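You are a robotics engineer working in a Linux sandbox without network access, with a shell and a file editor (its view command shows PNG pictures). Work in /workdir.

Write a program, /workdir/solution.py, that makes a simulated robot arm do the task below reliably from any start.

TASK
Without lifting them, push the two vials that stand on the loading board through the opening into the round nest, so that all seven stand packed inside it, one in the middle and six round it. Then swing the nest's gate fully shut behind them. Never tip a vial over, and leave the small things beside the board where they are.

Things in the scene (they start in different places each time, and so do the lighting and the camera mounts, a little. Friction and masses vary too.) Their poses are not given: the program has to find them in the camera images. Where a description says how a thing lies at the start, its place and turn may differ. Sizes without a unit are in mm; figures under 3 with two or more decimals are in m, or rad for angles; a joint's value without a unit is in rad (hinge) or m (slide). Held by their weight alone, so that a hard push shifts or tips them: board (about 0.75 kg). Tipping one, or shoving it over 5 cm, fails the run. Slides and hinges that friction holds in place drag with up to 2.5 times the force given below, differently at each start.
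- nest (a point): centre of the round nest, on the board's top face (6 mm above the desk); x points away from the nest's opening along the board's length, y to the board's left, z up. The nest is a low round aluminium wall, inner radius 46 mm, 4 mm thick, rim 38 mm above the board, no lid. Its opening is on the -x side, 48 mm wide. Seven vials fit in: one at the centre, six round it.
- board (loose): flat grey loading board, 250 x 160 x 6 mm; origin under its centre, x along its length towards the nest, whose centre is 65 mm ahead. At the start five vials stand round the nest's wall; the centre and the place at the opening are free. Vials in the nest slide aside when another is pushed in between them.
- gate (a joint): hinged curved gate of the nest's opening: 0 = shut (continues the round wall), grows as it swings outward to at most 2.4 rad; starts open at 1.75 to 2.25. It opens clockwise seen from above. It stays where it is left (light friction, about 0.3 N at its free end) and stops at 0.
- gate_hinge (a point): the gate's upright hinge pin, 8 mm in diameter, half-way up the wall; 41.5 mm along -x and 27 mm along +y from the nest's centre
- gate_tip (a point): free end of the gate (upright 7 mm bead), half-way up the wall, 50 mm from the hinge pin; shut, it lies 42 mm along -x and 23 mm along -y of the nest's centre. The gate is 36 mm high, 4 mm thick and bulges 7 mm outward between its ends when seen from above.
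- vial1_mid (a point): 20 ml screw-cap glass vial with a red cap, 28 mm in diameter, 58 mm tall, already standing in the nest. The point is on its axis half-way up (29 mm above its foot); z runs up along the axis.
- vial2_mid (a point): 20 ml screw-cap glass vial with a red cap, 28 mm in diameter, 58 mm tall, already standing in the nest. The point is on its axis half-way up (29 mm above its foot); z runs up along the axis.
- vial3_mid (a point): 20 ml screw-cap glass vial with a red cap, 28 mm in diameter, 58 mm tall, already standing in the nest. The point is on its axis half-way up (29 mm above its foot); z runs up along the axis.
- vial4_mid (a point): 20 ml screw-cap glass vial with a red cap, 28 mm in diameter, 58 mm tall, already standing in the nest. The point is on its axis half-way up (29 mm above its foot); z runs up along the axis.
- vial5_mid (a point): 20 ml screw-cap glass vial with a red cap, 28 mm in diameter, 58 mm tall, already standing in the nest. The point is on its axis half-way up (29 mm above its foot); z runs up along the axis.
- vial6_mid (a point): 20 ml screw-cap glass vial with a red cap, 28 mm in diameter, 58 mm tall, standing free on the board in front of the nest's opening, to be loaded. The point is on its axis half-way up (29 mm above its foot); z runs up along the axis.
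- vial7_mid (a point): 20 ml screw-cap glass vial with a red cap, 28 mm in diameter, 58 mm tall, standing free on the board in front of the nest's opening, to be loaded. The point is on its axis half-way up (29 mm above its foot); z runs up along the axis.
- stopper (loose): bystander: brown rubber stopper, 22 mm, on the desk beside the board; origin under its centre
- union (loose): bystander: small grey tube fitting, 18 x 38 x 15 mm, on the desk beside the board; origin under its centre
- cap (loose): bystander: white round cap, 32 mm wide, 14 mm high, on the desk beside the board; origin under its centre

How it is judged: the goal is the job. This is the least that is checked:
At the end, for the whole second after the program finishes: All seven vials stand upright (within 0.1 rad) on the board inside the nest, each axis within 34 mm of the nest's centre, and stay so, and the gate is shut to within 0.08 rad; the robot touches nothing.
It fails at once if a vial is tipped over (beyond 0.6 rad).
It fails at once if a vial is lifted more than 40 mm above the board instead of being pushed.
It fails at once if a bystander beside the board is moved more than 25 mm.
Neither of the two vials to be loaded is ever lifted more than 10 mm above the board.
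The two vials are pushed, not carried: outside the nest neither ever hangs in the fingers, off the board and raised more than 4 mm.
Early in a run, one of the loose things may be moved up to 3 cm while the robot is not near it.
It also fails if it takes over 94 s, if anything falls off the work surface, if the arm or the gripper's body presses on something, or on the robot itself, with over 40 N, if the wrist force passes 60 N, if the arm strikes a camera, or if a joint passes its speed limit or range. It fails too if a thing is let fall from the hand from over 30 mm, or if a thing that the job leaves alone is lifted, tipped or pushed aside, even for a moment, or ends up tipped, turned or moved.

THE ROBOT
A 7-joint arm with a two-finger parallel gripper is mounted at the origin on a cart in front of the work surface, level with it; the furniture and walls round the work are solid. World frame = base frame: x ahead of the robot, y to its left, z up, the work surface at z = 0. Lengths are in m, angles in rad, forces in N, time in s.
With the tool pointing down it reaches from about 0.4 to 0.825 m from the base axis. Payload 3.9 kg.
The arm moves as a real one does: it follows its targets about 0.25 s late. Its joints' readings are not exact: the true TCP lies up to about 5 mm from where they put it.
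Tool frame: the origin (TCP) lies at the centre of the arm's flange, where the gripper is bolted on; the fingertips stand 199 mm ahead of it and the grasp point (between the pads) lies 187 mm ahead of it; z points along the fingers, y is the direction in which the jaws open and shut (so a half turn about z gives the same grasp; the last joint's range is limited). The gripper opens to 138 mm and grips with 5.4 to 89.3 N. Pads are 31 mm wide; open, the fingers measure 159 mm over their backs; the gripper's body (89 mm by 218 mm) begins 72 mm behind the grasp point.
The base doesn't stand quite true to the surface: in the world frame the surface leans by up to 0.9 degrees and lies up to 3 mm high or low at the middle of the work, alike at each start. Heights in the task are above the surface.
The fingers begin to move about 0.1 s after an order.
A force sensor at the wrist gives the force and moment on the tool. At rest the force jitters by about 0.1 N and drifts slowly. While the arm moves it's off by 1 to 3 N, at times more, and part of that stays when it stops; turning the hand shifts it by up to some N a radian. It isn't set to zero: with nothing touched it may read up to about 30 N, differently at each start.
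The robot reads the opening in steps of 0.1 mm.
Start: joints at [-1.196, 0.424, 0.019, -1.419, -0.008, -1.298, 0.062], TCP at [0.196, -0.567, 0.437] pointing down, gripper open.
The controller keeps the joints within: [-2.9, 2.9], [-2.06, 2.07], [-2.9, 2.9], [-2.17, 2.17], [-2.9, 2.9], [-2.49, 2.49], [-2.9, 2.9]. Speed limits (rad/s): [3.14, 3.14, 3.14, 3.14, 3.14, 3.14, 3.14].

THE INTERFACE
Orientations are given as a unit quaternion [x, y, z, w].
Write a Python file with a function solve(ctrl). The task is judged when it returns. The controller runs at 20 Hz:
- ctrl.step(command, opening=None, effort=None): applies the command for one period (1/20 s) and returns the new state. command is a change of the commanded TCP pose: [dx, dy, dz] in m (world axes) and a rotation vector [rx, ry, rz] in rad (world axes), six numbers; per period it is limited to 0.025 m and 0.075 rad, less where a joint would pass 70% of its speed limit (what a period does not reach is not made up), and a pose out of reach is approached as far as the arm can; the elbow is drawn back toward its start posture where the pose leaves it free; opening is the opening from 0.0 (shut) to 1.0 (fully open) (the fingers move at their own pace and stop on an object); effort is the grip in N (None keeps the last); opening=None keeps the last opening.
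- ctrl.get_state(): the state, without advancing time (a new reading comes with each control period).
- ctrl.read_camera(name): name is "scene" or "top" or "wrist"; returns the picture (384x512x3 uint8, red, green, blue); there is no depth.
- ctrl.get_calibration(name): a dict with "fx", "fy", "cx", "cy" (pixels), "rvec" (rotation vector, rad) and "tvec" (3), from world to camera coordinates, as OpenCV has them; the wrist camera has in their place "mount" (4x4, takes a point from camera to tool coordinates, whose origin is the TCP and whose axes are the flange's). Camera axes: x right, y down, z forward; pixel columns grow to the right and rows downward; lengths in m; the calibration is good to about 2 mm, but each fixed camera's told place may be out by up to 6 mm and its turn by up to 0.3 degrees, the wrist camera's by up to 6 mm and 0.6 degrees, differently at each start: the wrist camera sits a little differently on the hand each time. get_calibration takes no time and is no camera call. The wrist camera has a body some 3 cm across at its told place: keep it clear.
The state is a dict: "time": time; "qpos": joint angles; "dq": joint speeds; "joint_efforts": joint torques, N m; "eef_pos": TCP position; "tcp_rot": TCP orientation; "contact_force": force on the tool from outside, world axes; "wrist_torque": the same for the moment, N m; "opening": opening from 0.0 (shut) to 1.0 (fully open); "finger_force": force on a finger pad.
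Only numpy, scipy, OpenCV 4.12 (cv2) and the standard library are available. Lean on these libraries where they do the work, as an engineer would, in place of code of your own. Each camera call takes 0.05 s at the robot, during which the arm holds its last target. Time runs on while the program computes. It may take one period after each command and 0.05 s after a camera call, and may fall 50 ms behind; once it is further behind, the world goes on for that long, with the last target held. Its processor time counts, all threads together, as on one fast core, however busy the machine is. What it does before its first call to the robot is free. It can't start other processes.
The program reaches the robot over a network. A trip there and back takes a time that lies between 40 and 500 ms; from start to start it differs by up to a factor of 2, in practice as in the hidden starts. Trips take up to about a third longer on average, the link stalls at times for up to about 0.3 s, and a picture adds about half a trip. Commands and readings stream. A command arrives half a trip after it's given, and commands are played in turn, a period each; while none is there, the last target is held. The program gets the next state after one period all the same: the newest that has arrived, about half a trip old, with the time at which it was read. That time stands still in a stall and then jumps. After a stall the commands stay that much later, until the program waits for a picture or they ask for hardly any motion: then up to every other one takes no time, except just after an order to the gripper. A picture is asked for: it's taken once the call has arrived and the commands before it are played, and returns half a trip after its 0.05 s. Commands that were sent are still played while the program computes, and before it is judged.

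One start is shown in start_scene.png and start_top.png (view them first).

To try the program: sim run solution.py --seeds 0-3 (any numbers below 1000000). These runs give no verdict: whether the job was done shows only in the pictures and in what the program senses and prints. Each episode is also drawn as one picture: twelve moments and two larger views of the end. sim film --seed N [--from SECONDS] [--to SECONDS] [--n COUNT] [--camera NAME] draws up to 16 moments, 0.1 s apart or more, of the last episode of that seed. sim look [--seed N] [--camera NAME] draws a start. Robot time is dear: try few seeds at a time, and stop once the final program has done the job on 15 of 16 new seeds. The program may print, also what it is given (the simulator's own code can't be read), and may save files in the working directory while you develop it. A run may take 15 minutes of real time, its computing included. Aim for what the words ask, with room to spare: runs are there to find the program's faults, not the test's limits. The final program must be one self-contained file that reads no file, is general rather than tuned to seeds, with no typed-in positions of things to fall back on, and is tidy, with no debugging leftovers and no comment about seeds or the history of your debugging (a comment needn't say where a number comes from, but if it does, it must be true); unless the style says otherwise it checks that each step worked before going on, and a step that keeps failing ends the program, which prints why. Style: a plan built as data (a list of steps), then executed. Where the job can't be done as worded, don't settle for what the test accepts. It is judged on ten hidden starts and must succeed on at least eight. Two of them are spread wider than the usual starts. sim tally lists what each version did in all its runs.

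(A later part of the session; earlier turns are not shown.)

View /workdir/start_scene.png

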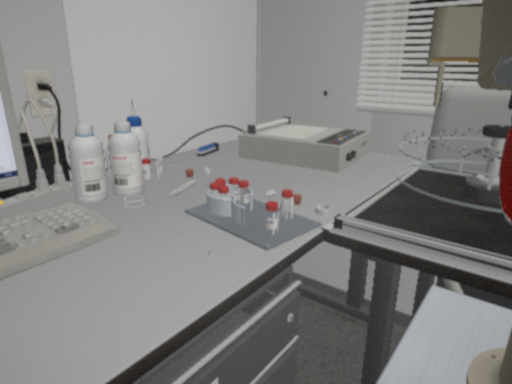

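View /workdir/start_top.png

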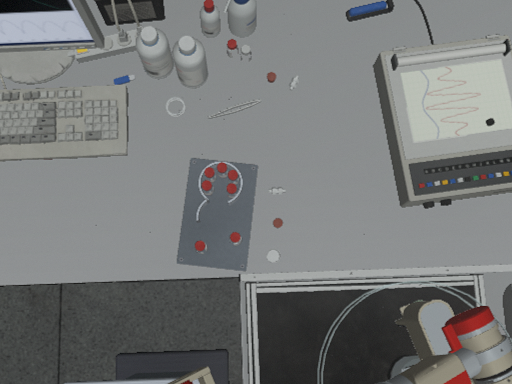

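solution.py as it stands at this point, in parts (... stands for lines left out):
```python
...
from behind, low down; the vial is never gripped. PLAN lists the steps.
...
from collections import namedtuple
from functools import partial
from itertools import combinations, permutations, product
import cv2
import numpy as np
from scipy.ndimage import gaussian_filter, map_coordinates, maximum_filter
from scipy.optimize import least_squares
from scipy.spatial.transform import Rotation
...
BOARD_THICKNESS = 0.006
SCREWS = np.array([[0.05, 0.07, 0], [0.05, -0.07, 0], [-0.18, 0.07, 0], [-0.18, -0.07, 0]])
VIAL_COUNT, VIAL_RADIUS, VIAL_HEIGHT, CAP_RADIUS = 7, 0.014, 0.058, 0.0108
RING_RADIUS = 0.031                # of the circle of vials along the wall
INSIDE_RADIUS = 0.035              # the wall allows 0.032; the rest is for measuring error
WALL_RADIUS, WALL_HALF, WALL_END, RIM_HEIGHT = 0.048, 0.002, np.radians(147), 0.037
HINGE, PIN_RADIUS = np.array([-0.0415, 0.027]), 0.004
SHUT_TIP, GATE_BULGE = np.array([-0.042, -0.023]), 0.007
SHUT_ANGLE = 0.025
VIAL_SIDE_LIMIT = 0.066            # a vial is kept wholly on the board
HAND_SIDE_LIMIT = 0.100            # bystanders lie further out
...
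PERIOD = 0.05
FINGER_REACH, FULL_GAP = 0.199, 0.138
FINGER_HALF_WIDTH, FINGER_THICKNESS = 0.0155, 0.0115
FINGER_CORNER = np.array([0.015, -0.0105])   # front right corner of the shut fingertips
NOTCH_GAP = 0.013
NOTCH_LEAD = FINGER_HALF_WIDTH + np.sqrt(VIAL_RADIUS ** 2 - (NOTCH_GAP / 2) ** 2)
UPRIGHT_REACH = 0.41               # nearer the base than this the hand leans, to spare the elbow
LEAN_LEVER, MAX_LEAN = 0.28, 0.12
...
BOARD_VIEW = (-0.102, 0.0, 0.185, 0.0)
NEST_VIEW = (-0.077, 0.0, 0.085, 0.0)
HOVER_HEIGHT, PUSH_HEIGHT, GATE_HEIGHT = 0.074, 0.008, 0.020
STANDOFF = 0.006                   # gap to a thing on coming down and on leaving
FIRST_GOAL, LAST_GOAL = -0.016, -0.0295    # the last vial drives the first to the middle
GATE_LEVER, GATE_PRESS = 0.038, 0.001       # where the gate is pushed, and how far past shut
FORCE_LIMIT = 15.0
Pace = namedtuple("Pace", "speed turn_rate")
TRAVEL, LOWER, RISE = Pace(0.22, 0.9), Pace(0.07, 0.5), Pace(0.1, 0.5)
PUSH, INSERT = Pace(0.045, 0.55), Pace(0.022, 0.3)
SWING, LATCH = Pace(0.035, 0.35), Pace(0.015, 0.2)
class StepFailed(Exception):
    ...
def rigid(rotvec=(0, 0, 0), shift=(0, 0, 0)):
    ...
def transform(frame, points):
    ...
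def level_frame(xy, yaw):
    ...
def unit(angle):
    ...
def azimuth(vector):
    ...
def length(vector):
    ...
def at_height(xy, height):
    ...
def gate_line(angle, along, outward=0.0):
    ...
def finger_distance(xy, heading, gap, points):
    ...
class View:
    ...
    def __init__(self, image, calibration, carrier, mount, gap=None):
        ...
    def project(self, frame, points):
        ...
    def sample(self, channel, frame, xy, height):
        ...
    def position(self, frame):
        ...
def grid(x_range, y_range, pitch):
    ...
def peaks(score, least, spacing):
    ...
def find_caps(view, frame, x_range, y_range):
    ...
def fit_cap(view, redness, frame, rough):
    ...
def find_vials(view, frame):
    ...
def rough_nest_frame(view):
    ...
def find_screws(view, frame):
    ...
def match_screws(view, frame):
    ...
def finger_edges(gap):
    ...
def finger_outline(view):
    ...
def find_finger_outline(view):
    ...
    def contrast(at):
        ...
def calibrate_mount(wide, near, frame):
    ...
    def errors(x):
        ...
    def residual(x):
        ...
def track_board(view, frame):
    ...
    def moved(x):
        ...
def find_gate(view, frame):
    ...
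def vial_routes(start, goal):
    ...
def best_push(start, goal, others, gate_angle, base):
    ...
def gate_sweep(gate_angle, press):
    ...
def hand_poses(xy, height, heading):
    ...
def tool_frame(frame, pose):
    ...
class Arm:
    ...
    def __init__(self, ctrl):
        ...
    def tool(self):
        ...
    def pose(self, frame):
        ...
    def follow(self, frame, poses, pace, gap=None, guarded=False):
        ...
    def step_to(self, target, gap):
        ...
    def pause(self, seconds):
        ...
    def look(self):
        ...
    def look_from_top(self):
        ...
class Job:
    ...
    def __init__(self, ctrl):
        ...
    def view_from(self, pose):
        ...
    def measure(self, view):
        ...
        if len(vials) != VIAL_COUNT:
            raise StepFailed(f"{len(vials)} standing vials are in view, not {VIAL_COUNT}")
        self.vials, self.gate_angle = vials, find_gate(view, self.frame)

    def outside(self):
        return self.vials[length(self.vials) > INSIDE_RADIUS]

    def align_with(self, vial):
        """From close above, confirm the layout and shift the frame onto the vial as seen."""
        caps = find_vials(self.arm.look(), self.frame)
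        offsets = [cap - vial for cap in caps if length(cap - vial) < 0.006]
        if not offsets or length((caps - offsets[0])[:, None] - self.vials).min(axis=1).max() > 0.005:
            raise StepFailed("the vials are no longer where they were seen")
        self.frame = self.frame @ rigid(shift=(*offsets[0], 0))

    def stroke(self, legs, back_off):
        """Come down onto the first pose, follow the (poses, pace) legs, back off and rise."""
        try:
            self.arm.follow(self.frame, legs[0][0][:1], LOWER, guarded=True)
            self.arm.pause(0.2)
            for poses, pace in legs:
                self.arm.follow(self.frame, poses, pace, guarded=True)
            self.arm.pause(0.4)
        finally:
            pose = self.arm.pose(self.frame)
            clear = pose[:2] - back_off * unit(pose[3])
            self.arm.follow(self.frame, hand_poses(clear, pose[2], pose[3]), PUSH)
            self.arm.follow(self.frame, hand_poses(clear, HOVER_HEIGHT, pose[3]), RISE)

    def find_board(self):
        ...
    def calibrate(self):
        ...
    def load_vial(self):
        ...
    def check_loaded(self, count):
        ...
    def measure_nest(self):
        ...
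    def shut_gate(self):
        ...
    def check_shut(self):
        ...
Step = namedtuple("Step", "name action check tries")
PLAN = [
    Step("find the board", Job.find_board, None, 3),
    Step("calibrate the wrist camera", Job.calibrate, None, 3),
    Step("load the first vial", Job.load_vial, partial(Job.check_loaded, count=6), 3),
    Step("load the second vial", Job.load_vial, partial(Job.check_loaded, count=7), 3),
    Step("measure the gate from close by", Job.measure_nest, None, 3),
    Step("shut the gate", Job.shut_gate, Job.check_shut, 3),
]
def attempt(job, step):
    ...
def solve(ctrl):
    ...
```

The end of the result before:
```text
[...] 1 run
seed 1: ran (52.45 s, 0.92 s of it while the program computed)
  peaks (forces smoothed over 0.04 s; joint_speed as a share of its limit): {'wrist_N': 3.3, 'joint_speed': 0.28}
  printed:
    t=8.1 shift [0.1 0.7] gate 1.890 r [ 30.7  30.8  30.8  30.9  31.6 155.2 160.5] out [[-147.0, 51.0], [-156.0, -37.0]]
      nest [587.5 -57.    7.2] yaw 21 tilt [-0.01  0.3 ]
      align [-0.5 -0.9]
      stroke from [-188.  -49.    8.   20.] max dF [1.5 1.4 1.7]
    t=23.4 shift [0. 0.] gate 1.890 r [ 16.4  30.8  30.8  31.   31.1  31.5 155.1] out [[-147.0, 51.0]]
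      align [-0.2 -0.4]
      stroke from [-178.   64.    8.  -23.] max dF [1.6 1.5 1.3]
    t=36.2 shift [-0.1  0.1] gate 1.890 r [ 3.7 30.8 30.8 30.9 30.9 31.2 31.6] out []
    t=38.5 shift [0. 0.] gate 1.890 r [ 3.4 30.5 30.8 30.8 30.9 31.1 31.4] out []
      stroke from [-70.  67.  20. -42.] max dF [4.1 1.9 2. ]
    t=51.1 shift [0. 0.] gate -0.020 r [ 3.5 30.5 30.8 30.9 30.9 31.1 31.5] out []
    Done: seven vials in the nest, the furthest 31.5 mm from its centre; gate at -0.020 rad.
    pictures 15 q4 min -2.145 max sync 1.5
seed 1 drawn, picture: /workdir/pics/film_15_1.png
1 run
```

```bash
cd /workdir; cat > ed.py <<'E'
s=open('solution.py').read()
def between(a,b,new):
    global s
    i=s.index(a);j=s.index(b,i);s=s[:i]+new+s[j:]
between("    def align_with","    def stroke",'''    def align_with(self, vial):
        """From close above, confirm the layout and shift the frame onto the vial as seen.

        The other caps get a loose tolerance, because the hand may hide part of them.
        """
        caps = find_vials(self.arm.look(), self.frame)
        offsets = [cap - vial for cap in caps if length(cap - vial) < 0.004]
        if not offsets or length(caps[:, None] - self.vials).min(axis=1).max() > 0.012:
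            raise StepFailed("the vials are no longer where they were seen")
        self.frame = self.frame @ rigid(shift=(*offsets[0], 0))

''')
open('solution.py','w').write(s)
E
python3 ed.py; sed -n '1,65p;300,600p' solution.py; sim run solution.py --seeds 116-119
```

```text
"""Push two vials into the round nest, then swing its gate shut.

The top camera finds the board roughly. The wrist camera, calibrated against
the fingertips and the board's corner screws, measures everything else.
The fingers, slightly parted, form a notch that centres a vial while pushing it
from behind, low down; the vial is never gripped. PLAN lists the steps.

Units are m, rad, N and s. The nest frame has its origin at the nest's centre on
the board's top face, x away from the opening and z up. A hand pose is
(x, y, height, heading) of the point between the fingertips in that frame.
"""
from collections import namedtuple
from functools import partial
from itertools import combinations, permutations, product

import cv2
import numpy as np
from scipy.ndimage import gaussian_filter, map_coordinates, maximum_filter
from scipy.optimize import least_squares
from scipy.spatial.transform import Rotation

# The things.
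BOARD_THICKNESS = 0.006
SCREWS = np.array([[0.05, 0.07, 0], [0.05, -0.07, 0], [-0.18, 0.07, 0], [-0.18, -0.07, 0]])
VIAL_COUNT, VIAL_RADIUS, VIAL_HEIGHT, CAP_RADIUS = 7, 0.014, 0.058, 0.0108
RING_RADIUS = 0.031                # of the circle of vials along the wall
INSIDE_RADIUS = 0.035              # the wall allows 0.032; the rest is for measuring error
WALL_RADIUS, WALL_HALF, WALL_END, RIM_HEIGHT = 0.048, 0.002, np.radians(147), 0.037
HINGE, PIN_RADIUS = np.array([-0.0415, 0.027]), 0.004
SHUT_TIP, GATE_BULGE = np.array([-0.042, -0.023]), 0.007
SHUT_ANGLE = 0.025
VIAL_SIDE_LIMIT = 0.066            # a vial is kept wholly on the board
HAND_SIDE_LIMIT = 0.100            # bystanders lie further out

# The hand.
PERIOD = 0.05
FINGER_REACH, FULL_GAP = 0.199, 0.138
FINGER_HALF_WIDTH, FINGER_THICKNESS = 0.0155, 0.0115
FINGER_CORNER = np.array([0.015, -0.0105])   # front right corner of the shut fingertips
NOTCH_GAP = 0.013
NOTCH_LEAD = FINGER_HALF_WIDTH + np.sqrt(VIAL_RADIUS ** 2 - (NOTCH_GAP / 2) ** 2)
UPRIGHT_REACH = 0.41               # nearer the base than this the hand leans, to spare the elbow
LEAN_LEVER, MAX_LEAN = 0.28, 0.12

# The motions.
BOARD_VIEW = (-0.102, 0.0, 0.185, 0.0)
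NEST_VIEW = (-0.077, 0.0, 0.085, 0.0)
HOVER_HEIGHT, PUSH_HEIGHT, GATE_HEIGHT = 0.074, 0.008, 0.020
STANDOFF = 0.006                   # gap to a thing on coming down and on leaving
FIRST_GOAL, LAST_GOAL = -0.016, -0.0295    # the last vial drives the first to the middle
GATE_LEVER, GATE_PRESS = 0.038, 0.001       # where the gate is pushed, and how far past shut
FORCE_LIMIT = 15.0
Pace = namedtuple("Pace", "speed turn_rate")
TRAVEL, LOWER, RISE = Pace(0.22, 0.9), Pace(0.07, 0.5), Pace(0.1, 0.5)
PUSH, INSERT = Pace(0.045, 0.55), Pace(0.022, 0.3)
SWING, LATCH = Pace(0.035, 0.35), Pace(0.015, 0.2)


class StepFailed(Exception):
    """An attempt at a step did not work; the message says why."""


# ---------------------------------------------------------------- geometry

def rigid(rotvec=(0, 0, 0), shift=(0, 0, 0)):
            view.mount = told @ rigid(x[0:3], x[3:6])
            screws.append((view.project(seen_board, places) - pixels).ravel())
            expected, normals = finger_outline(view)
            fingers.append(np.sum((outline - expected) * normals, axis=1))
        return np.concatenate(screws), np.concatenate(fingers)

    def residual(x):
        screws, fingers = errors(x)
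        return np.concatenate([screws / 0.3, fingers / 1.0, x / spread])

    x = least_squares(residual, np.zeros(len(spread)), loss="soft_l1", x_scale=0.001, ftol=1e-5).x
    screws, fingers = errors(x)
    if np.abs(screws).max() > 1.5 or length(x[12:14]) > 0.005:
        raise StepFailed("the two views of the board disagree")
    if np.median(np.abs(fingers)) > 0.7:
        raise StepFailed("the fingers' outline does not fit")
    return near.mount, frame @ rigid(x[6:9], x[9:12])


def track_board(view, frame):
    """The nest frame, slid and turned in its plane to fit the screws in the view."""
    frame, places, pixels = match_screws(view, frame)

    def moved(x):
        return frame @ rigid((0, 0, x[2]), (x[0], x[1], 0))

    return moved(least_squares(lambda x: (view.project(moved(x), places) - pixels).ravel(),
                               np.zeros(3), x_scale=0.001).x)


def find_gate(view, frame):
    """The gate angle at which its top edge best lies along a bright ridge."""
    angles, along = np.arange(-0.15, 2.5, 0.005), np.linspace(0.3, 0.95, 25)
    shade = gaussian_filter(view.image.min(axis=2), 0.7)
    inner, middle, outer = (view.sample(shade, frame, gate_line(angles, along, d), RIM_HEIGHT)
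                            for d in (-0.003, 0.0, 0.003))
    ridge = (middle - np.maximum(inner, outer)).mean(axis=1)
    if ridge.max() < 8:
        raise StepFailed("the wrist camera does not find the gate")
    return angles[ridge.argmax()]


# ------------------------------------------------------------------- paths

def vial_routes(start, goal):
    """Candidate routes onto the nest's axis and straight in: vial places and hand headings.

    They are smooth curves and, for tight layouts, straight legs joined by turns on the spot.
    """
    t = np.linspace(0, 1, 32)[:, None]
    bezier = np.hstack([(1 - t) ** 3, 3 * t * (1 - t) ** 2, 3 * t * t * (1 - t), t ** 3])
    curves, doglegs = [np.linspace(start, goal, 40)], []
    for heading, entry_x in product(np.radians(np.arange(-100, 101, 10)), (-0.075, -0.055)):
        entry = np.array([entry_x, 0.0])
        for lead_out, lead_in in product(np.array([0.15, 0.4, 0.8]) * length(entry - start), repeat=2):
            knots = [start, start + lead_out * unit(heading), entry - (lead_in, 0), entry]
            curves.append(np.vstack([bezier @ knots, np.linspace(entry, goal, 9)[1:]]))
        for lead_out in (0.01, 0.02, 0.03, 0.045, 0.06):
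            via = start + lead_out * unit(heading)
            onward = azimuth(entry - via)
            knots = np.array([(*start, heading), (*via, heading), (*via, onward),
                              (*entry, onward), (*entry, 0), (*goal, 0)])
            doglegs.append(np.linspace(knots[:-1], knots[1:], 8, axis=1).reshape(-1, 3))
    curves, doglegs = np.array(curves), np.array(doglegs)
    return (np.vstack([curves, doglegs[..., :2]]),
            np.vstack([np.unwrap(azimuth(np.gradient(curves, axis=1))), doglegs[..., 2]]))


def best_push(start, goal, others, gate_angle, base):
    """The roomiest, simplest push: (cost, hand places, headings). Its cost is inf if blocked."""
    routes, heading = vial_routes(start, goal)
    hand = routes - NOTCH_LEAD * unit(heading)
    hand[:, 0] -= STANDOFF * unit(heading[:, 0])
    wall = WALL_RADIUS * unit(np.outer((1, -1), np.linspace(1.6, WALL_END, 6)).ravel())
    obstacles = [(wall, PIN_RADIUS), (gate_line(gate_angle, np.linspace(0, 1, 8)), PIN_RADIUS)]
    obstacles += [(other[None], VIAL_RADIUS) for other in others]
    room = [np.minimum(finger_distance(hand, heading, NOTCH_GAP, points),
                       length(routes[:, :, None] - points).min(axis=2) - VIAL_RADIUS) - radius
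            for points, radius in obstacles]
    room.append(HAND_SIDE_LIMIT - np.abs(hand[..., 1]) - FINGER_HALF_WIDTH * np.abs(np.sin(heading))
                - (FINGER_THICKNESS + NOTCH_GAP / 2) * np.abs(np.cos(heading)))
    room.append(length(hand - base) - (UPRIGHT_REACH - LEAN_LEVER * MAX_LEAN - 0.010))
    room = np.min(room, axis=2)
    turns = np.abs(np.diff(heading))
    cost = (np.sum((1 - room / 0.010).clip(0) ** 2, axis=0) + 0.06 * turns.sum(axis=1)
            + 0.2 * turns.max(axis=1) + length(np.diff(routes, axis=1)).sum(axis=1))
    blocked = ((room.min(axis=0) < 0.001) | (np.abs(heading).max(axis=1) > 1.8)
               | (turns.max(axis=1) > 0.5)
               | (np.abs(routes[..., 1]).max(axis=1) > max(VIAL_SIDE_LIMIT, abs(start[1]))))
    cost[blocked] = np.inf
    best = cost.argmin()
    return cost[best], hand[best], heading[best]


def gate_sweep(gate_angle, press):
    """Hand poses that swing the gate shut with one finger corner, and the gate angle at each.

    The hand turns with the gate so that only this corner touches. The corner creeps
    towards the gate's tip, since sliding towards the hinge would wedge it.
    """
    angles = np.linspace(gate_angle + STANDOFF / GATE_LEVER, -press / GATE_LEVER, 60)
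    along = GATE_LEVER / length(SHUT_TIP - HINGE) - 0.06 * angles
    contact = gate_line(angles, along[:, None], WALL_HALF)[:, 0]
    heading = 0.5 - 0.6 * angles
    hand = contact - length(FINGER_CORNER) * unit(heading + azimuth(FINGER_CORNER))
    return hand_poses(hand, GATE_HEIGHT, heading), angles


def hand_poses(xy, height, heading):
    xy = np.atleast_2d(xy)
    return np.column_stack([at_height(xy, height), np.broadcast_to(heading, len(xy))])


# --------------------------------------------------------------------- arm

def tool_frame(frame, pose):
    """The tool's frame in the world for a hand pose in `frame`."""
    tip = frame @ rigid((0, 0, pose[3]), pose[:3])
    lean = np.clip((UPRIGHT_REACH - length(tip[:2, 3])) / LEAN_LEVER, 0, MAX_LEAN)
    axis = np.append(unit(azimuth(tip[:2, 3]) + np.pi / 2), 0)
    tip[:3, :3] = Rotation.from_rotvec(lean * axis).as_matrix() @ tip[:3, :3]
    return tip @ rigid((np.pi, 0, 0), (0, 0, FINGER_REACH))


class Arm:
    """Streams smooth motions and takes pictures with the arm at rest."""

    def __init__(self, ctrl):
        self.ctrl = ctrl
        self.mount = ctrl.get_calibration("wrist")["mount"]
        self.target = self.tool()

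    def tool(self):
        state = self.ctrl.get_state()
        return rigid(Rotation.from_quat(state["tcp_rot"]).as_rotvec(), state["eef_pos"])

    def pose(self, frame):
        """The commanded hand pose in `frame`."""
        tool = np.linalg.inv(frame) @ self.target
        return np.append(transform(tool, np.array([0, 0, FINGER_REACH])), azimuth(tool[:2, 0]))

    def follow(self, frame, poses, pace, gap=None, guarded=False):
        """Move through the hand poses in `frame`; if guarded, stop at a hard contact."""
        path = np.vstack([self.pose(frame), poses])
        legs = np.diff(path, axis=0)
        times = np.maximum(length(legs[:, :3]) / pace.speed, np.abs(legs[:, 3]) / pace.turn_rate)
        times = np.append(0, np.cumsum(times + 1e-6))
        clock = np.linspace(0, times[-1], int(np.ceil(times[-1] / PERIOD)) + 1)
        ease = 7
        samples = np.column_stack([np.convolve(np.pad(np.interp(clock, times, column), ease - 1, "edge"),
                                               np.ones(ease) / ease, "valid") for column in path.T])
        resting_force = self.ctrl.get_state()["contact_force"]
        for pose in samples[1:]:
            state = self.step_to(tool_frame(frame, pose), gap)
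            if guarded and length(state["contact_force"] - resting_force) > FORCE_LIMIT:
                self.step_to(self.tool(), gap)
                raise StepFailed("the fingers met a hard resistance")

    def step_to(self, target, gap):
        shift = target[:3, 3] - self.target[:3, 3]
        turn = Rotation.from_matrix(target[:3, :3] @ self.target[:3, :3].T).as_rotvec()
        share = 1 / max(1, length(shift) / 0.024, length(turn) / 0.07)
        self.target[:3, :3] = Rotation.from_rotvec(share * turn).as_matrix() @ self.target[:3, :3]
        self.target[:3, 3] += share * shift
        return self.ctrl.step(share * np.append(shift, turn), None if gap is None else gap / FULL_GAP)

    def pause(self, seconds):
        for _ in range(round(seconds / PERIOD)):
            self.ctrl.step(np.zeros(6))

    def look(self):
        """A wrist picture taken at rest, where the readings also show the true target."""
        self.pause(1.0)
        before = self.ctrl.get_state()
        deadline = before["time"] + 5.0
        while before["time"] < deadline:
            image = self.ctrl.read_camera("wrist")
            state = self.ctrl.get_state()
            if state["time"] - before["time"] < 0.2:
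                continue
            if length(state["eef_pos"] - before["eef_pos"]) < 0.0006 and np.abs(state["dq"]).max() < 0.01:
                self.target = self.tool()
                return View(image, self.ctrl.get_calibration("wrist"), self.tool(), self.mount,
                            state["opening"] * FULL_GAP)
            before = state
        raise StepFailed("the arm does not come to rest")

    def look_from_top(self):
        calibration = self.ctrl.get_calibration("top")
        return View(self.ctrl.read_camera("top"), calibration, np.eye(4),
                    np.linalg.inv(rigid(calibration["rvec"], calibration["tvec"])))


# ------------------------------------------------------------------- steps

class Job:
    """What is known of the scene, with the actions and checks that PLAN is made of."""

    def __init__(self, ctrl):
        self.arm = Arm(ctrl)
        self.frame = self.vials = self.gate_angle = None
        self.gate_press = GATE_PRESS

    def view_from(self, pose):
        """A picture from a pose over the board, following the board if it is not as expected."""
        for _ in range(2):
            self.arm.follow(self.frame, [pose], TRAVEL, FULL_GAP)
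            view = self.arm.look()
            expected, self.frame = self.frame, match_screws(view, self.frame)[0]
            if length(self.frame[:2, 3] - expected[:2, 3]) < 0.018:
                break
        return view

    def measure(self, view):
        self.frame = track_board(view, self.frame)
        vials = find_vials(view, self.frame)
        if len(vials) != VIAL_COUNT:
            raise StepFailed(f"{len(vials)} standing vials are in view, not {VIAL_COUNT}")
        self.vials, self.gate_angle = vials, find_gate(view, self.frame)

    def outside(self):
        return self.vials[length(self.vials) > INSIDE_RADIUS]

    def align_with(self, vial):
        """From close above, confirm the layout and shift the frame onto the vial as seen.

        The other caps get a loose tolerance, because the hand may hide part of them.
        """
        caps = find_vials(self.arm.look(), self.frame)
        offsets = [cap - vial for cap in caps if length(cap - vial) < 0.004]
        if not offsets or length(caps[:, None] - self.vials).min(axis=1).max() > 0.012:
            raise StepFailed("the vials are no longer where they were seen")
        self.frame = self.frame @ rigid(shift=(*offsets[0], 0))

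    def stroke(self, legs, back_off):
        """Come down onto the first pose, follow the (poses, pace) legs, back off and rise."""
        try:
            self.arm.follow(self.frame, legs[0][0][:1], LOWER, guarded=True)
            self.arm.pause(0.2)
            for poses, pace in legs:
                self.arm.follow(self.frame, poses, pace, guarded=True)
            self.arm.pause(0.4)
        finally:
            pose = self.arm.pose(self.frame)
            clear = pose[:2] - back_off * unit(pose[3])
            self.arm.follow(self.frame, hand_poses(clear, pose[2], pose[3]), PUSH)
            self.arm.follow(self.frame, hand_poses(clear, HOVER_HEIGHT, pose[3]), RISE)

    def find_board(self):
        self.frame = rough_nest_frame(self.arm.look_from_top())

    def calibrate(self):
        wide = self.view_from(BOARD_VIEW)
        near = self.view_from(NEST_VIEW)
        self.arm.mount, self.frame = calibrate_mount(wide, near, self.frame)
        self.measure(wide)

    def load_vial(self):
        outside = self.outside()
        goal = np.array([LAST_GOAL if len(outside) == 1 else FIRST_GOAL, 0.0])
        base = np.linalg.inv(self.frame)[:2, 3]
        pushes = [(*best_push(vial, goal, np.delete(outside, i, axis=0), self.gate_angle, base), vial)
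                  for i, vial in enumerate(outside)]
        cost, hand, heading, vial = min(pushes, key=lambda push: push[0])
        if np.isinf(cost):
            raise StepFailed("no vial has a clear way to the opening")
        self.arm.follow(self.frame, hand_poses(hand[0], HOVER_HEIGHT, heading[0]), TRAVEL, NOTCH_GAP)
        self.align_with(vial)
        poses = hand_poses(hand, PUSH_HEIGHT, heading)
        entering = max(1, np.argmax(hand[:, 0] + NOTCH_LEAD > -0.056))
        self.stroke([(poses[:entering], PUSH), (poses[entering:], INSERT)], 2 * STANDOFF)

    def check_loaded(self, count):
        self.measure(self.view_from(BOARD_VIEW))
        inside = VIAL_COUNT - len(self.outside())
        if inside < count:
            raise StepFailed(f"{inside} vials are in the nest, not {count}")

    def measure_nest(self):
        self.measure(self.view_from(NEST_VIEW))

    def shut_gate(self):
        poses, angles = gate_sweep(self.gate_angle, self.gate_press)
        self.gate_press += GATE_PRESS / 2
        self.arm.follow(self.frame, hand_poses(poses[0, :2], HOVER_HEIGHT, poses[0, 3]), TRAVEL, 0.0)
        self.arm.pause(0.8)
        closing = max(1, np.argmax(angles < 0.35))
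        self.stroke([(poses[:closing], SWING), (poses[closing:], LATCH)], STANDOFF)

    def check_shut(self):
        self.measure_nest()
        if self.gate_angle > SHUT_ANGLE:
            raise StepFailed(f"the gate is still open by {self.gate_angle:.2f} rad")
        if len(self.outside()):
            raise StepFailed("a vial is outside the nest")


# An action raises StepFailed if it cannot go on; the check then judges the result.
Step = namedtuple("Step", "name action check tries")
PLAN = [
    Step("find the board", Job.find_board, None, 3),
seed 116: ran (55.38 s, 1.07 s of it while the program computed)
  peaks (forces smoothed over 0.04 s; joint_speed as a share of its limit): {'wrist_N': 3.29, 'joint_speed': 0.33}
  printed:
    Done: seven vials in the nest, the furthest 31.3 mm from its centre; gate at -0.015 rad.
seed 117: ran (51.98 s, 0.94 s of it while the program computed)
  peaks (forces smoothed over 0.04 s; joint_speed as a share of its limit): {'wrist_N': 3.35, 'joint_speed': 0.29}
  printed:
    Done: seven vials in the nest, the furthest 31.3 mm from its centre; gate at 0.000 rad.
seed 118: ran (55.09 s, 0.97 s of it while the program computed)
  peaks (forces smoothed over 0.04 s; joint_speed as a share of its limit): {'wrist_N': 3.86, 'joint_speed': 0.29}
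  printed:
    Done: seven vials in the nest, the furthest 31.4 mm from its centre; gate at -0.010 rad.
seed 119: ran (57.17 s, 1.02 s of it while the program computed)
  peaks (forces smoothed over 0.04 s; joint_speed as a share of its limit): {'wrist_N': 3.8, 'joint_speed': 0.31}
  printed:
    Done: seven vials in the nest, the furthest 31.4 mm from its centre; gate at -0.010 rad.
seed 116 drawn, picture: /workdir/pics/film_19_116.png
seed 117 drawn, picture: /workdir/pics/film_19_117.png
seed 118 drawn, picture: /workdir/pics/film_19_118.png
seed 119 drawn, picture: /workdir/pics/film_19_119.png
4 run
```

```bash
cd /workdir; sim run solution.py --seeds 200-205 | grep -v drawn; sim run solution.py --seeds 206-211| grep -v drawn; ls -t pics | head -20
```

```text
seed 200: ran (53.08 s, 1.03 s of it while the program computed)
  peaks (forces smoothed over 0.04 s; joint_speed as a share of its limit): {'wrist_N': 2.84, 'joint_speed': 0.28}
  printed:
    Done: seven vials in the nest, the furthest 31.4 mm from its centre; gate at -0.010 rad.
seed 201: ran (52.93 s, 0.94 s of it while the program computed)
  peaks (forces smoothed over 0.04 s; joint_speed as a share of its limit): {'wrist_N': 2.95, 'joint_speed': 0.3}
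  printed:
    Done: seven vials in the nest, the furthest 31.4 mm from its centre; gate at -0.010 rad.
seed 202: ran (51.37 s, 0.92 s of it while the program computed)
  peaks (forces smoothed over 0.04 s; joint_speed as a share of its limit): {'wrist_N': 3.65, 'joint_speed': 0.28}
  printed:
    Done: seven vials in the nest, the furthest 31.1 mm from its centre; gate at -0.010 rad.
seed 203: ran (52.8 s, 0.99 s of it while the program computed)
  peaks (forces smoothed over 0.04 s; joint_speed as a share of its limit): {'wrist_N': 3.66, 'joint_speed': 0.28}
  printed:
    Done: seven vials in the nest, the furthest 31.2 mm from its centre; gate at -0.005 rad.
seed 204: ran (50.45 s, 0.87 s of it while the program computed)
  peaks (forces smoothed over 0.04 s; joint_speed as a share of its limit): {'wrist_N': 4.41, 'joint_speed': 0.28}
  printed:
    Done: seven vials in the nest, the furthest 31.0 mm from its centre; gate at -0.010 rad.
seed 205: ran (53.37 s, 1.07 s of it while the program computed)
  peaks (forces smoothed over 0.04 s; joint_speed as a share of its limit): {'wrist_N': 3.74, 'joint_speed': 0.31}
  printed:
    Done: seven vials in the nest, the furthest 31.7 mm from its centre; gate at 0.000 rad.
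6 run
seed 206: ran (54.36 s, 0.91 s of it while the program computed)
  peaks (forces smoothed over 0.04 s; joint_speed as a share of its limit): {'wrist_N': 3.08, 'joint_speed': 0.29}
  printed:
    Done: seven vials in the nest, the furthest 31.7 mm from its centre; gate at -0.020 rad.
seed 207: ran (53.78 s, 1.08 s of it while the program computed)
  peaks (forces smoothed over 0.04 s; joint_speed as a share of its limit): {'wrist_N': 3.31, 'joint_speed': 0.3}
  printed:
    Done: seven vials in the nest, the furthest 31.4 mm from its centre; gate at -0.015 rad.
seed 208: ran (54.16 s, 0.97 s of it while the program computed)
  peaks (forces smoothed over 0.04 s; joint_speed as a share of its limit): {'wrist_N': 3.28, 'joint_speed': 0.29}
  printed:
    Done: seven vials in the nest, the furthest 31.2 mm from its centre; gate at -0.010 rad.
seed 209: ran (56.79 s, 0.85 s of it while the program computed)
  peaks (forces smoothed over 0.04 s; joint_speed as a share of its limit): {'wrist_N': 3.23, 'joint_speed': 0.28}
  printed:
    Done: seven vials in the nest, the furthest 31.1 mm from its centre; gate at -0.015 rad.
seed 210: ran (55.05 s, 0.83 s of it while the program computed)
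  peaks (forces smoothed over 0.04 s; joint_speed as a share of its limit): {'wrist_N': 3.62, 'joint_speed': 0.29}
  printed:
    Done: seven vials in the nest, the furthest 31.2 mm from its centre; gate at -0.010 rad.
seed 211: ran (50.12 s, 0.82 s of it while the program computed)
  peaks (forces smoothed over 0.04 s; joint_speed as a share of its limit): {'wrist_N': 3.88, 'joint_speed': 0.28}
  printed:
    Done: seven vials in the nest, the furthest 31.2 mm from its centre; gate at -0.020 rad.
6 run
film_31_211.png
film_31_210.png
film_31_209.png
film_31_208.png
film_31_207.png
film_31_206.png
film_25_205.png
film_25_204.png
film_25_203.png
film_25_202.png
film_25_201.png
film_25_200.png
film_19_119.png
film_19_118.png
film_19_117.png
film_19_116.png
film_15_1.png
film_14_105.png
look_28.png
look_27.png
```

```bash
cd /workdir; python3 -c "
import cv2,glob,numpy as np
fs=sorted(glob.glob('pics/film_19_*')+glob.glob('pics/film_25_*')+glob.glob('pics/film_31_*'))
A=[];B=[]
for f in fs:
    im=cv2.imread(f);A.append(im[675:1010,120:570])
    a=im[95:175,95:235];b=im[450+95:450+175,900+95:900+235]
    B.append(cv2.resize(np.vstack([a,b]),None,fx=3,fy=2.4,interpolation=cv2.INTER_CUBIC))
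g=lambda L:np.vstack([np.hstack(L[i:i+4]) for i in range(0,16,4)])
cv2.imwrite('a.png',g(A));cv2.imwrite('b.png',g(B))"; sim tally; tail -32 solution.py
```

View /workdir/a.png

View /workdir/b.png

```text
version 1, probe.py: 2 runs, on seeds 0-1; peak wrist force 3 N, highest fall 0 mm, largest shift of a thing to be left alone 0 mm
version 2, probe.py: 2 runs, on seeds 2-3; peak wrist force 3 N, highest fall 0 mm, largest shift of a thing to be left alone 0 mm
version 3, devrun.py: 2 runs, on seeds 2-3; peak wrist force 4 N, highest fall 0 mm, largest shift of a thing to be left alone 0 mm
version 4, devrun.py: 3 runs, on seeds 0-2; peak wrist force 12 N, highest fall 0 mm, largest shift of a thing to be left alone 0 mm
version 5, devrun.py: 4 runs, on seeds 4-7; peak wrist force 4 N, highest fall 0 mm, largest shift of a thing to be left alone 0 mm
version 6, devrun.py: 1 runs, on seeds 105; peak wrist force 4 N, highest fall 0 mm, largest shift of a thing to be left alone 0 mm
version 7, devrun.py: 1 runs, on seeds 1; peak wrist force 3 N, highest fall 0 mm, largest shift of a thing to be left alone 0 mm
version 8, solution.py as it stands: 16 runs, on seeds 116-119,200-211; peak wrist force 4 N, highest fall 0 mm, largest shift of a thing to be left alone 0 mm
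Step = namedtuple("Step", "name action check tries")
PLAN = [
    Step("find the board", Job.find_board, None, 3),
    Step("calibrate the wrist camera", Job.calibrate, None, 3),
    Step("load the first vial", Job.load_vial, partial(Job.check_loaded, count=6), 3),
    Step("load the second vial", Job.load_vial, partial(Job.check_loaded, count=7), 3),
    Step("measure the gate from close by", Job.measure_nest, None, 3),
    Step("shut the gate", Job.shut_gate, Job.check_shut, 3),
]


def attempt(job, step):
    """Try a step once. Returns whether it worked, as judged by its check if it has one."""
    for part in filter(None, (step.action, step.check)):
        try:
            part(job)
            worked = True
        except StepFailed as reason:
            print(f"{step.name}: {reason}")
            worked = False
    return worked


def solve(ctrl):
    cv2.setNumThreads(1)
    job = Job(ctrl)
    for step in PLAN:
        if not any(attempt(job, step) for _ in range(step.tries)):
            print(f"Stopped: could not {step.name} in {step.tries} tries.")
            return
    print(f"Done: seven vials in the nest, the furthest {1000 * length(job.vials).max():.1f} mm "
          f"from its centre; gate at {job.gate_angle:.3f} rad.")
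```

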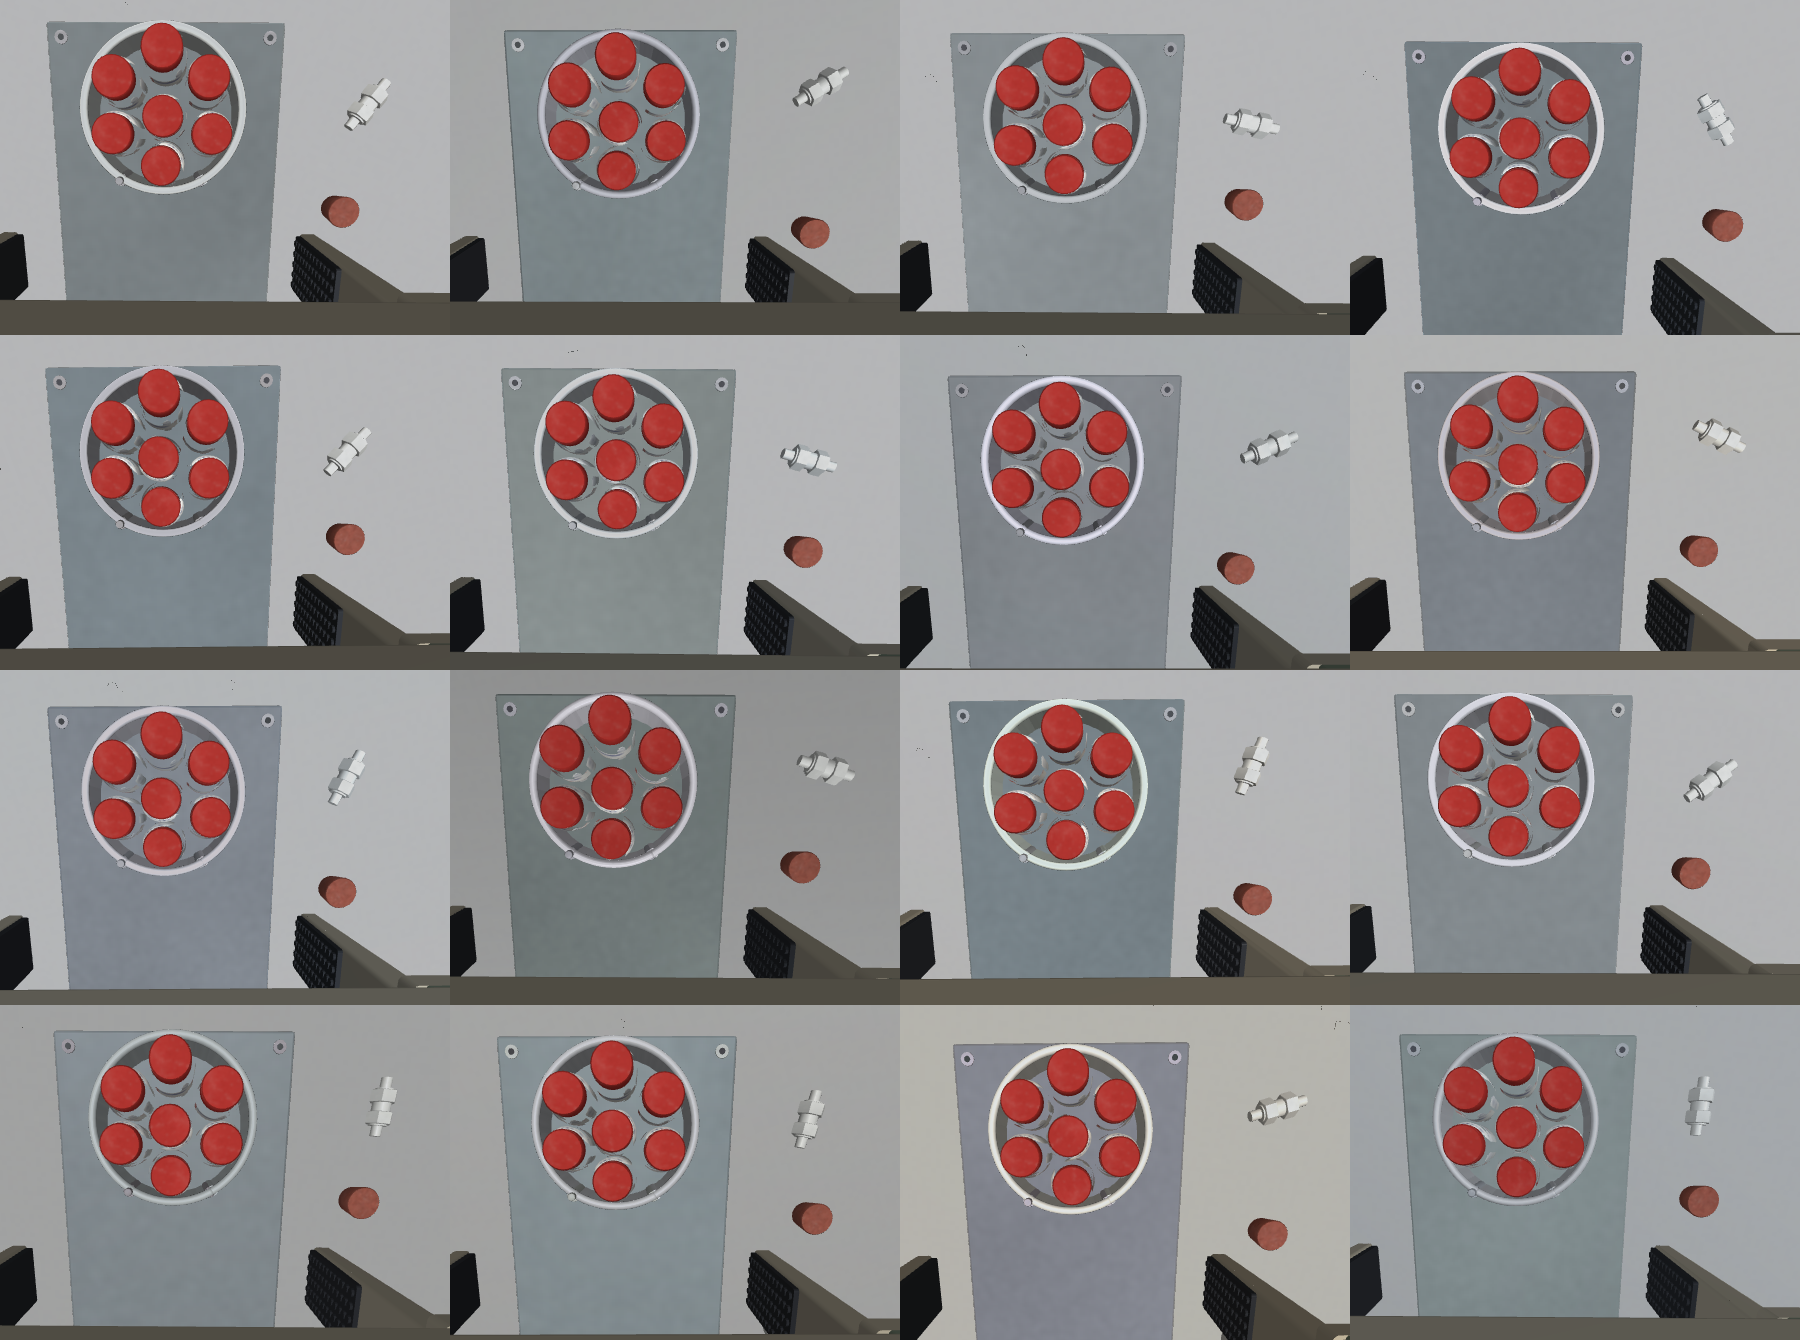

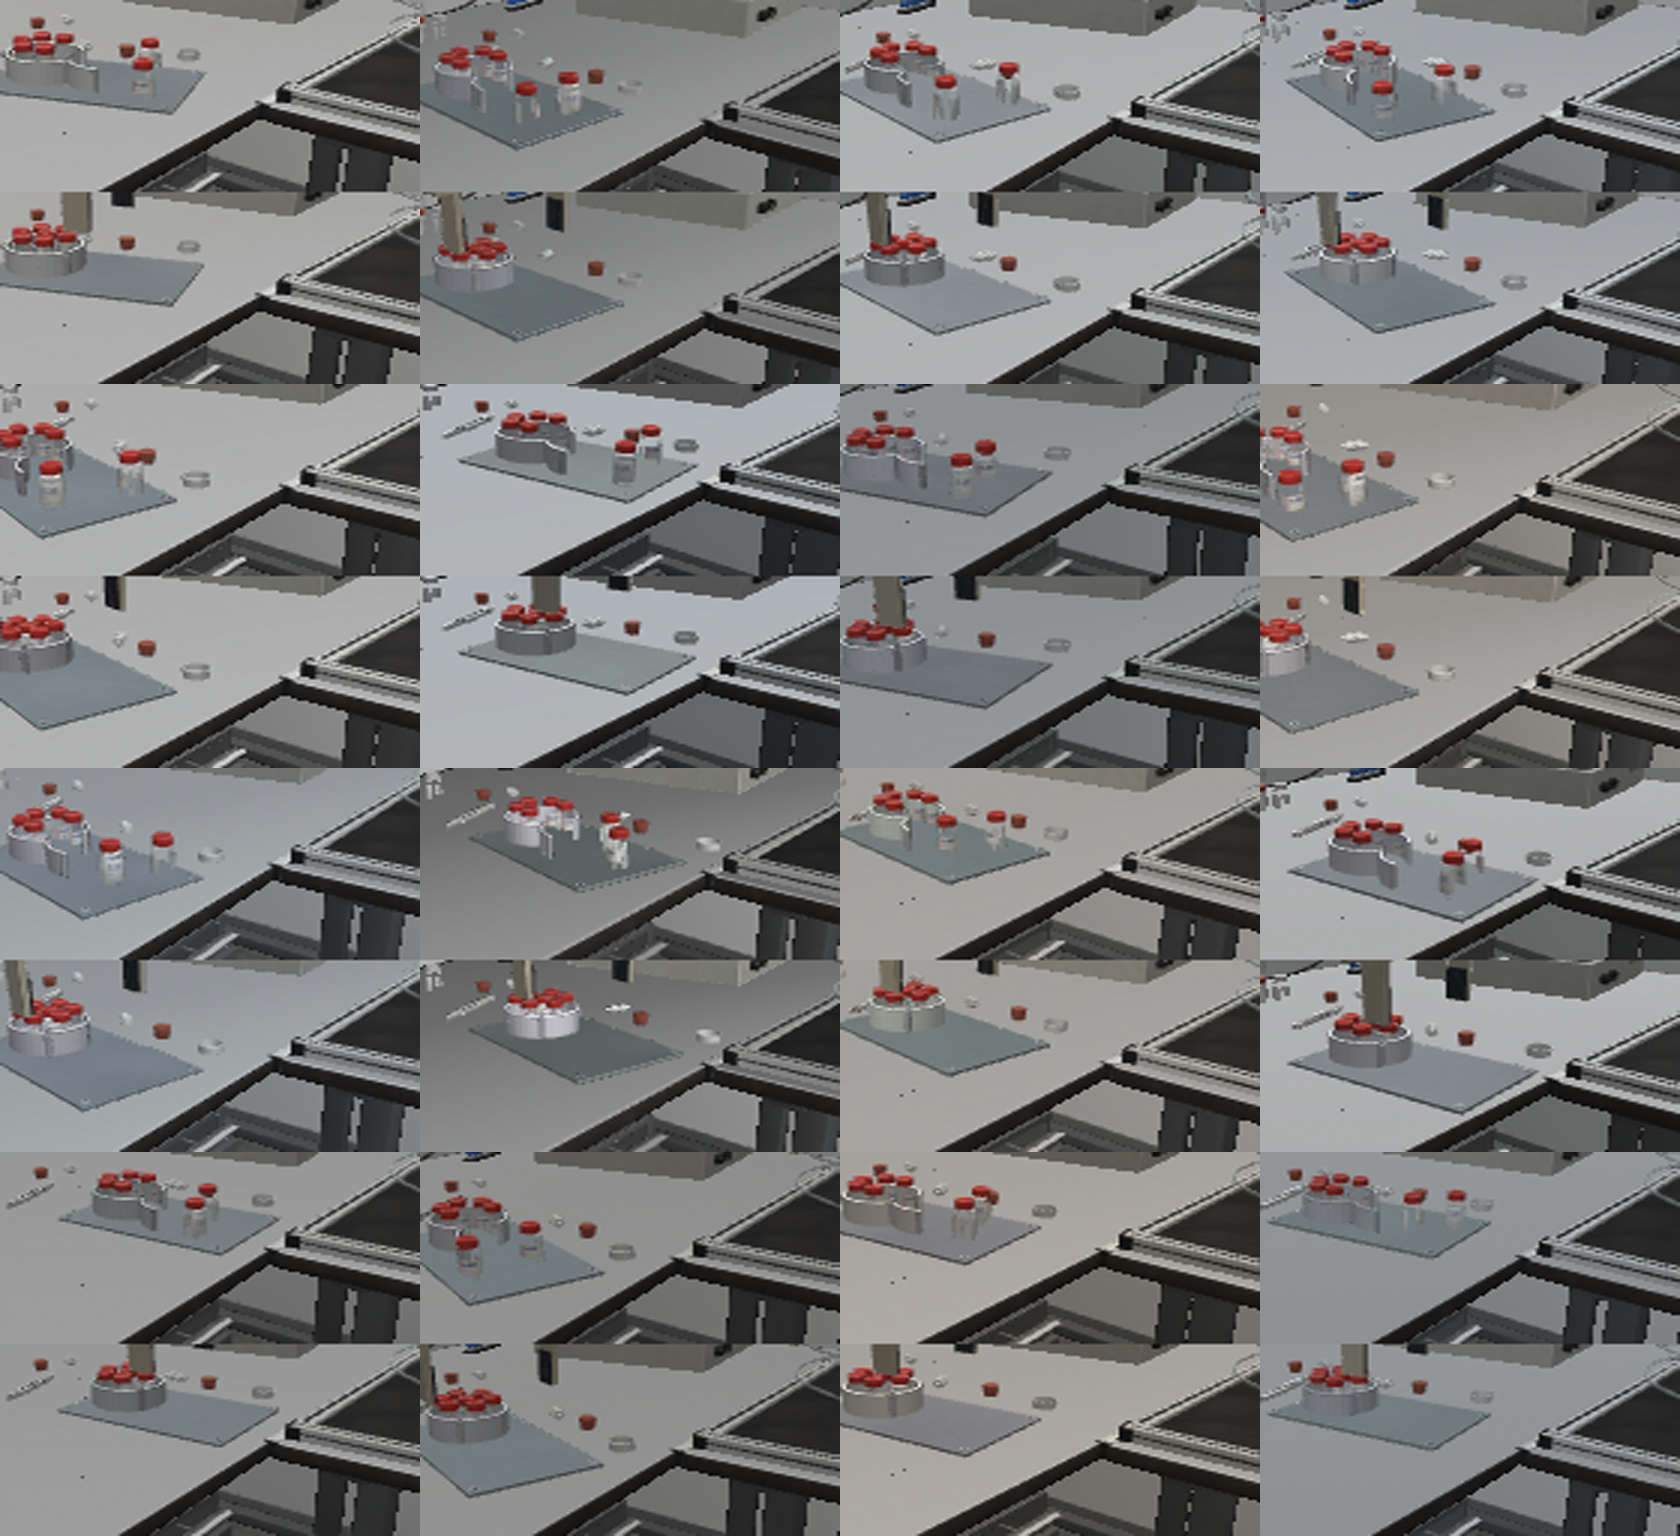

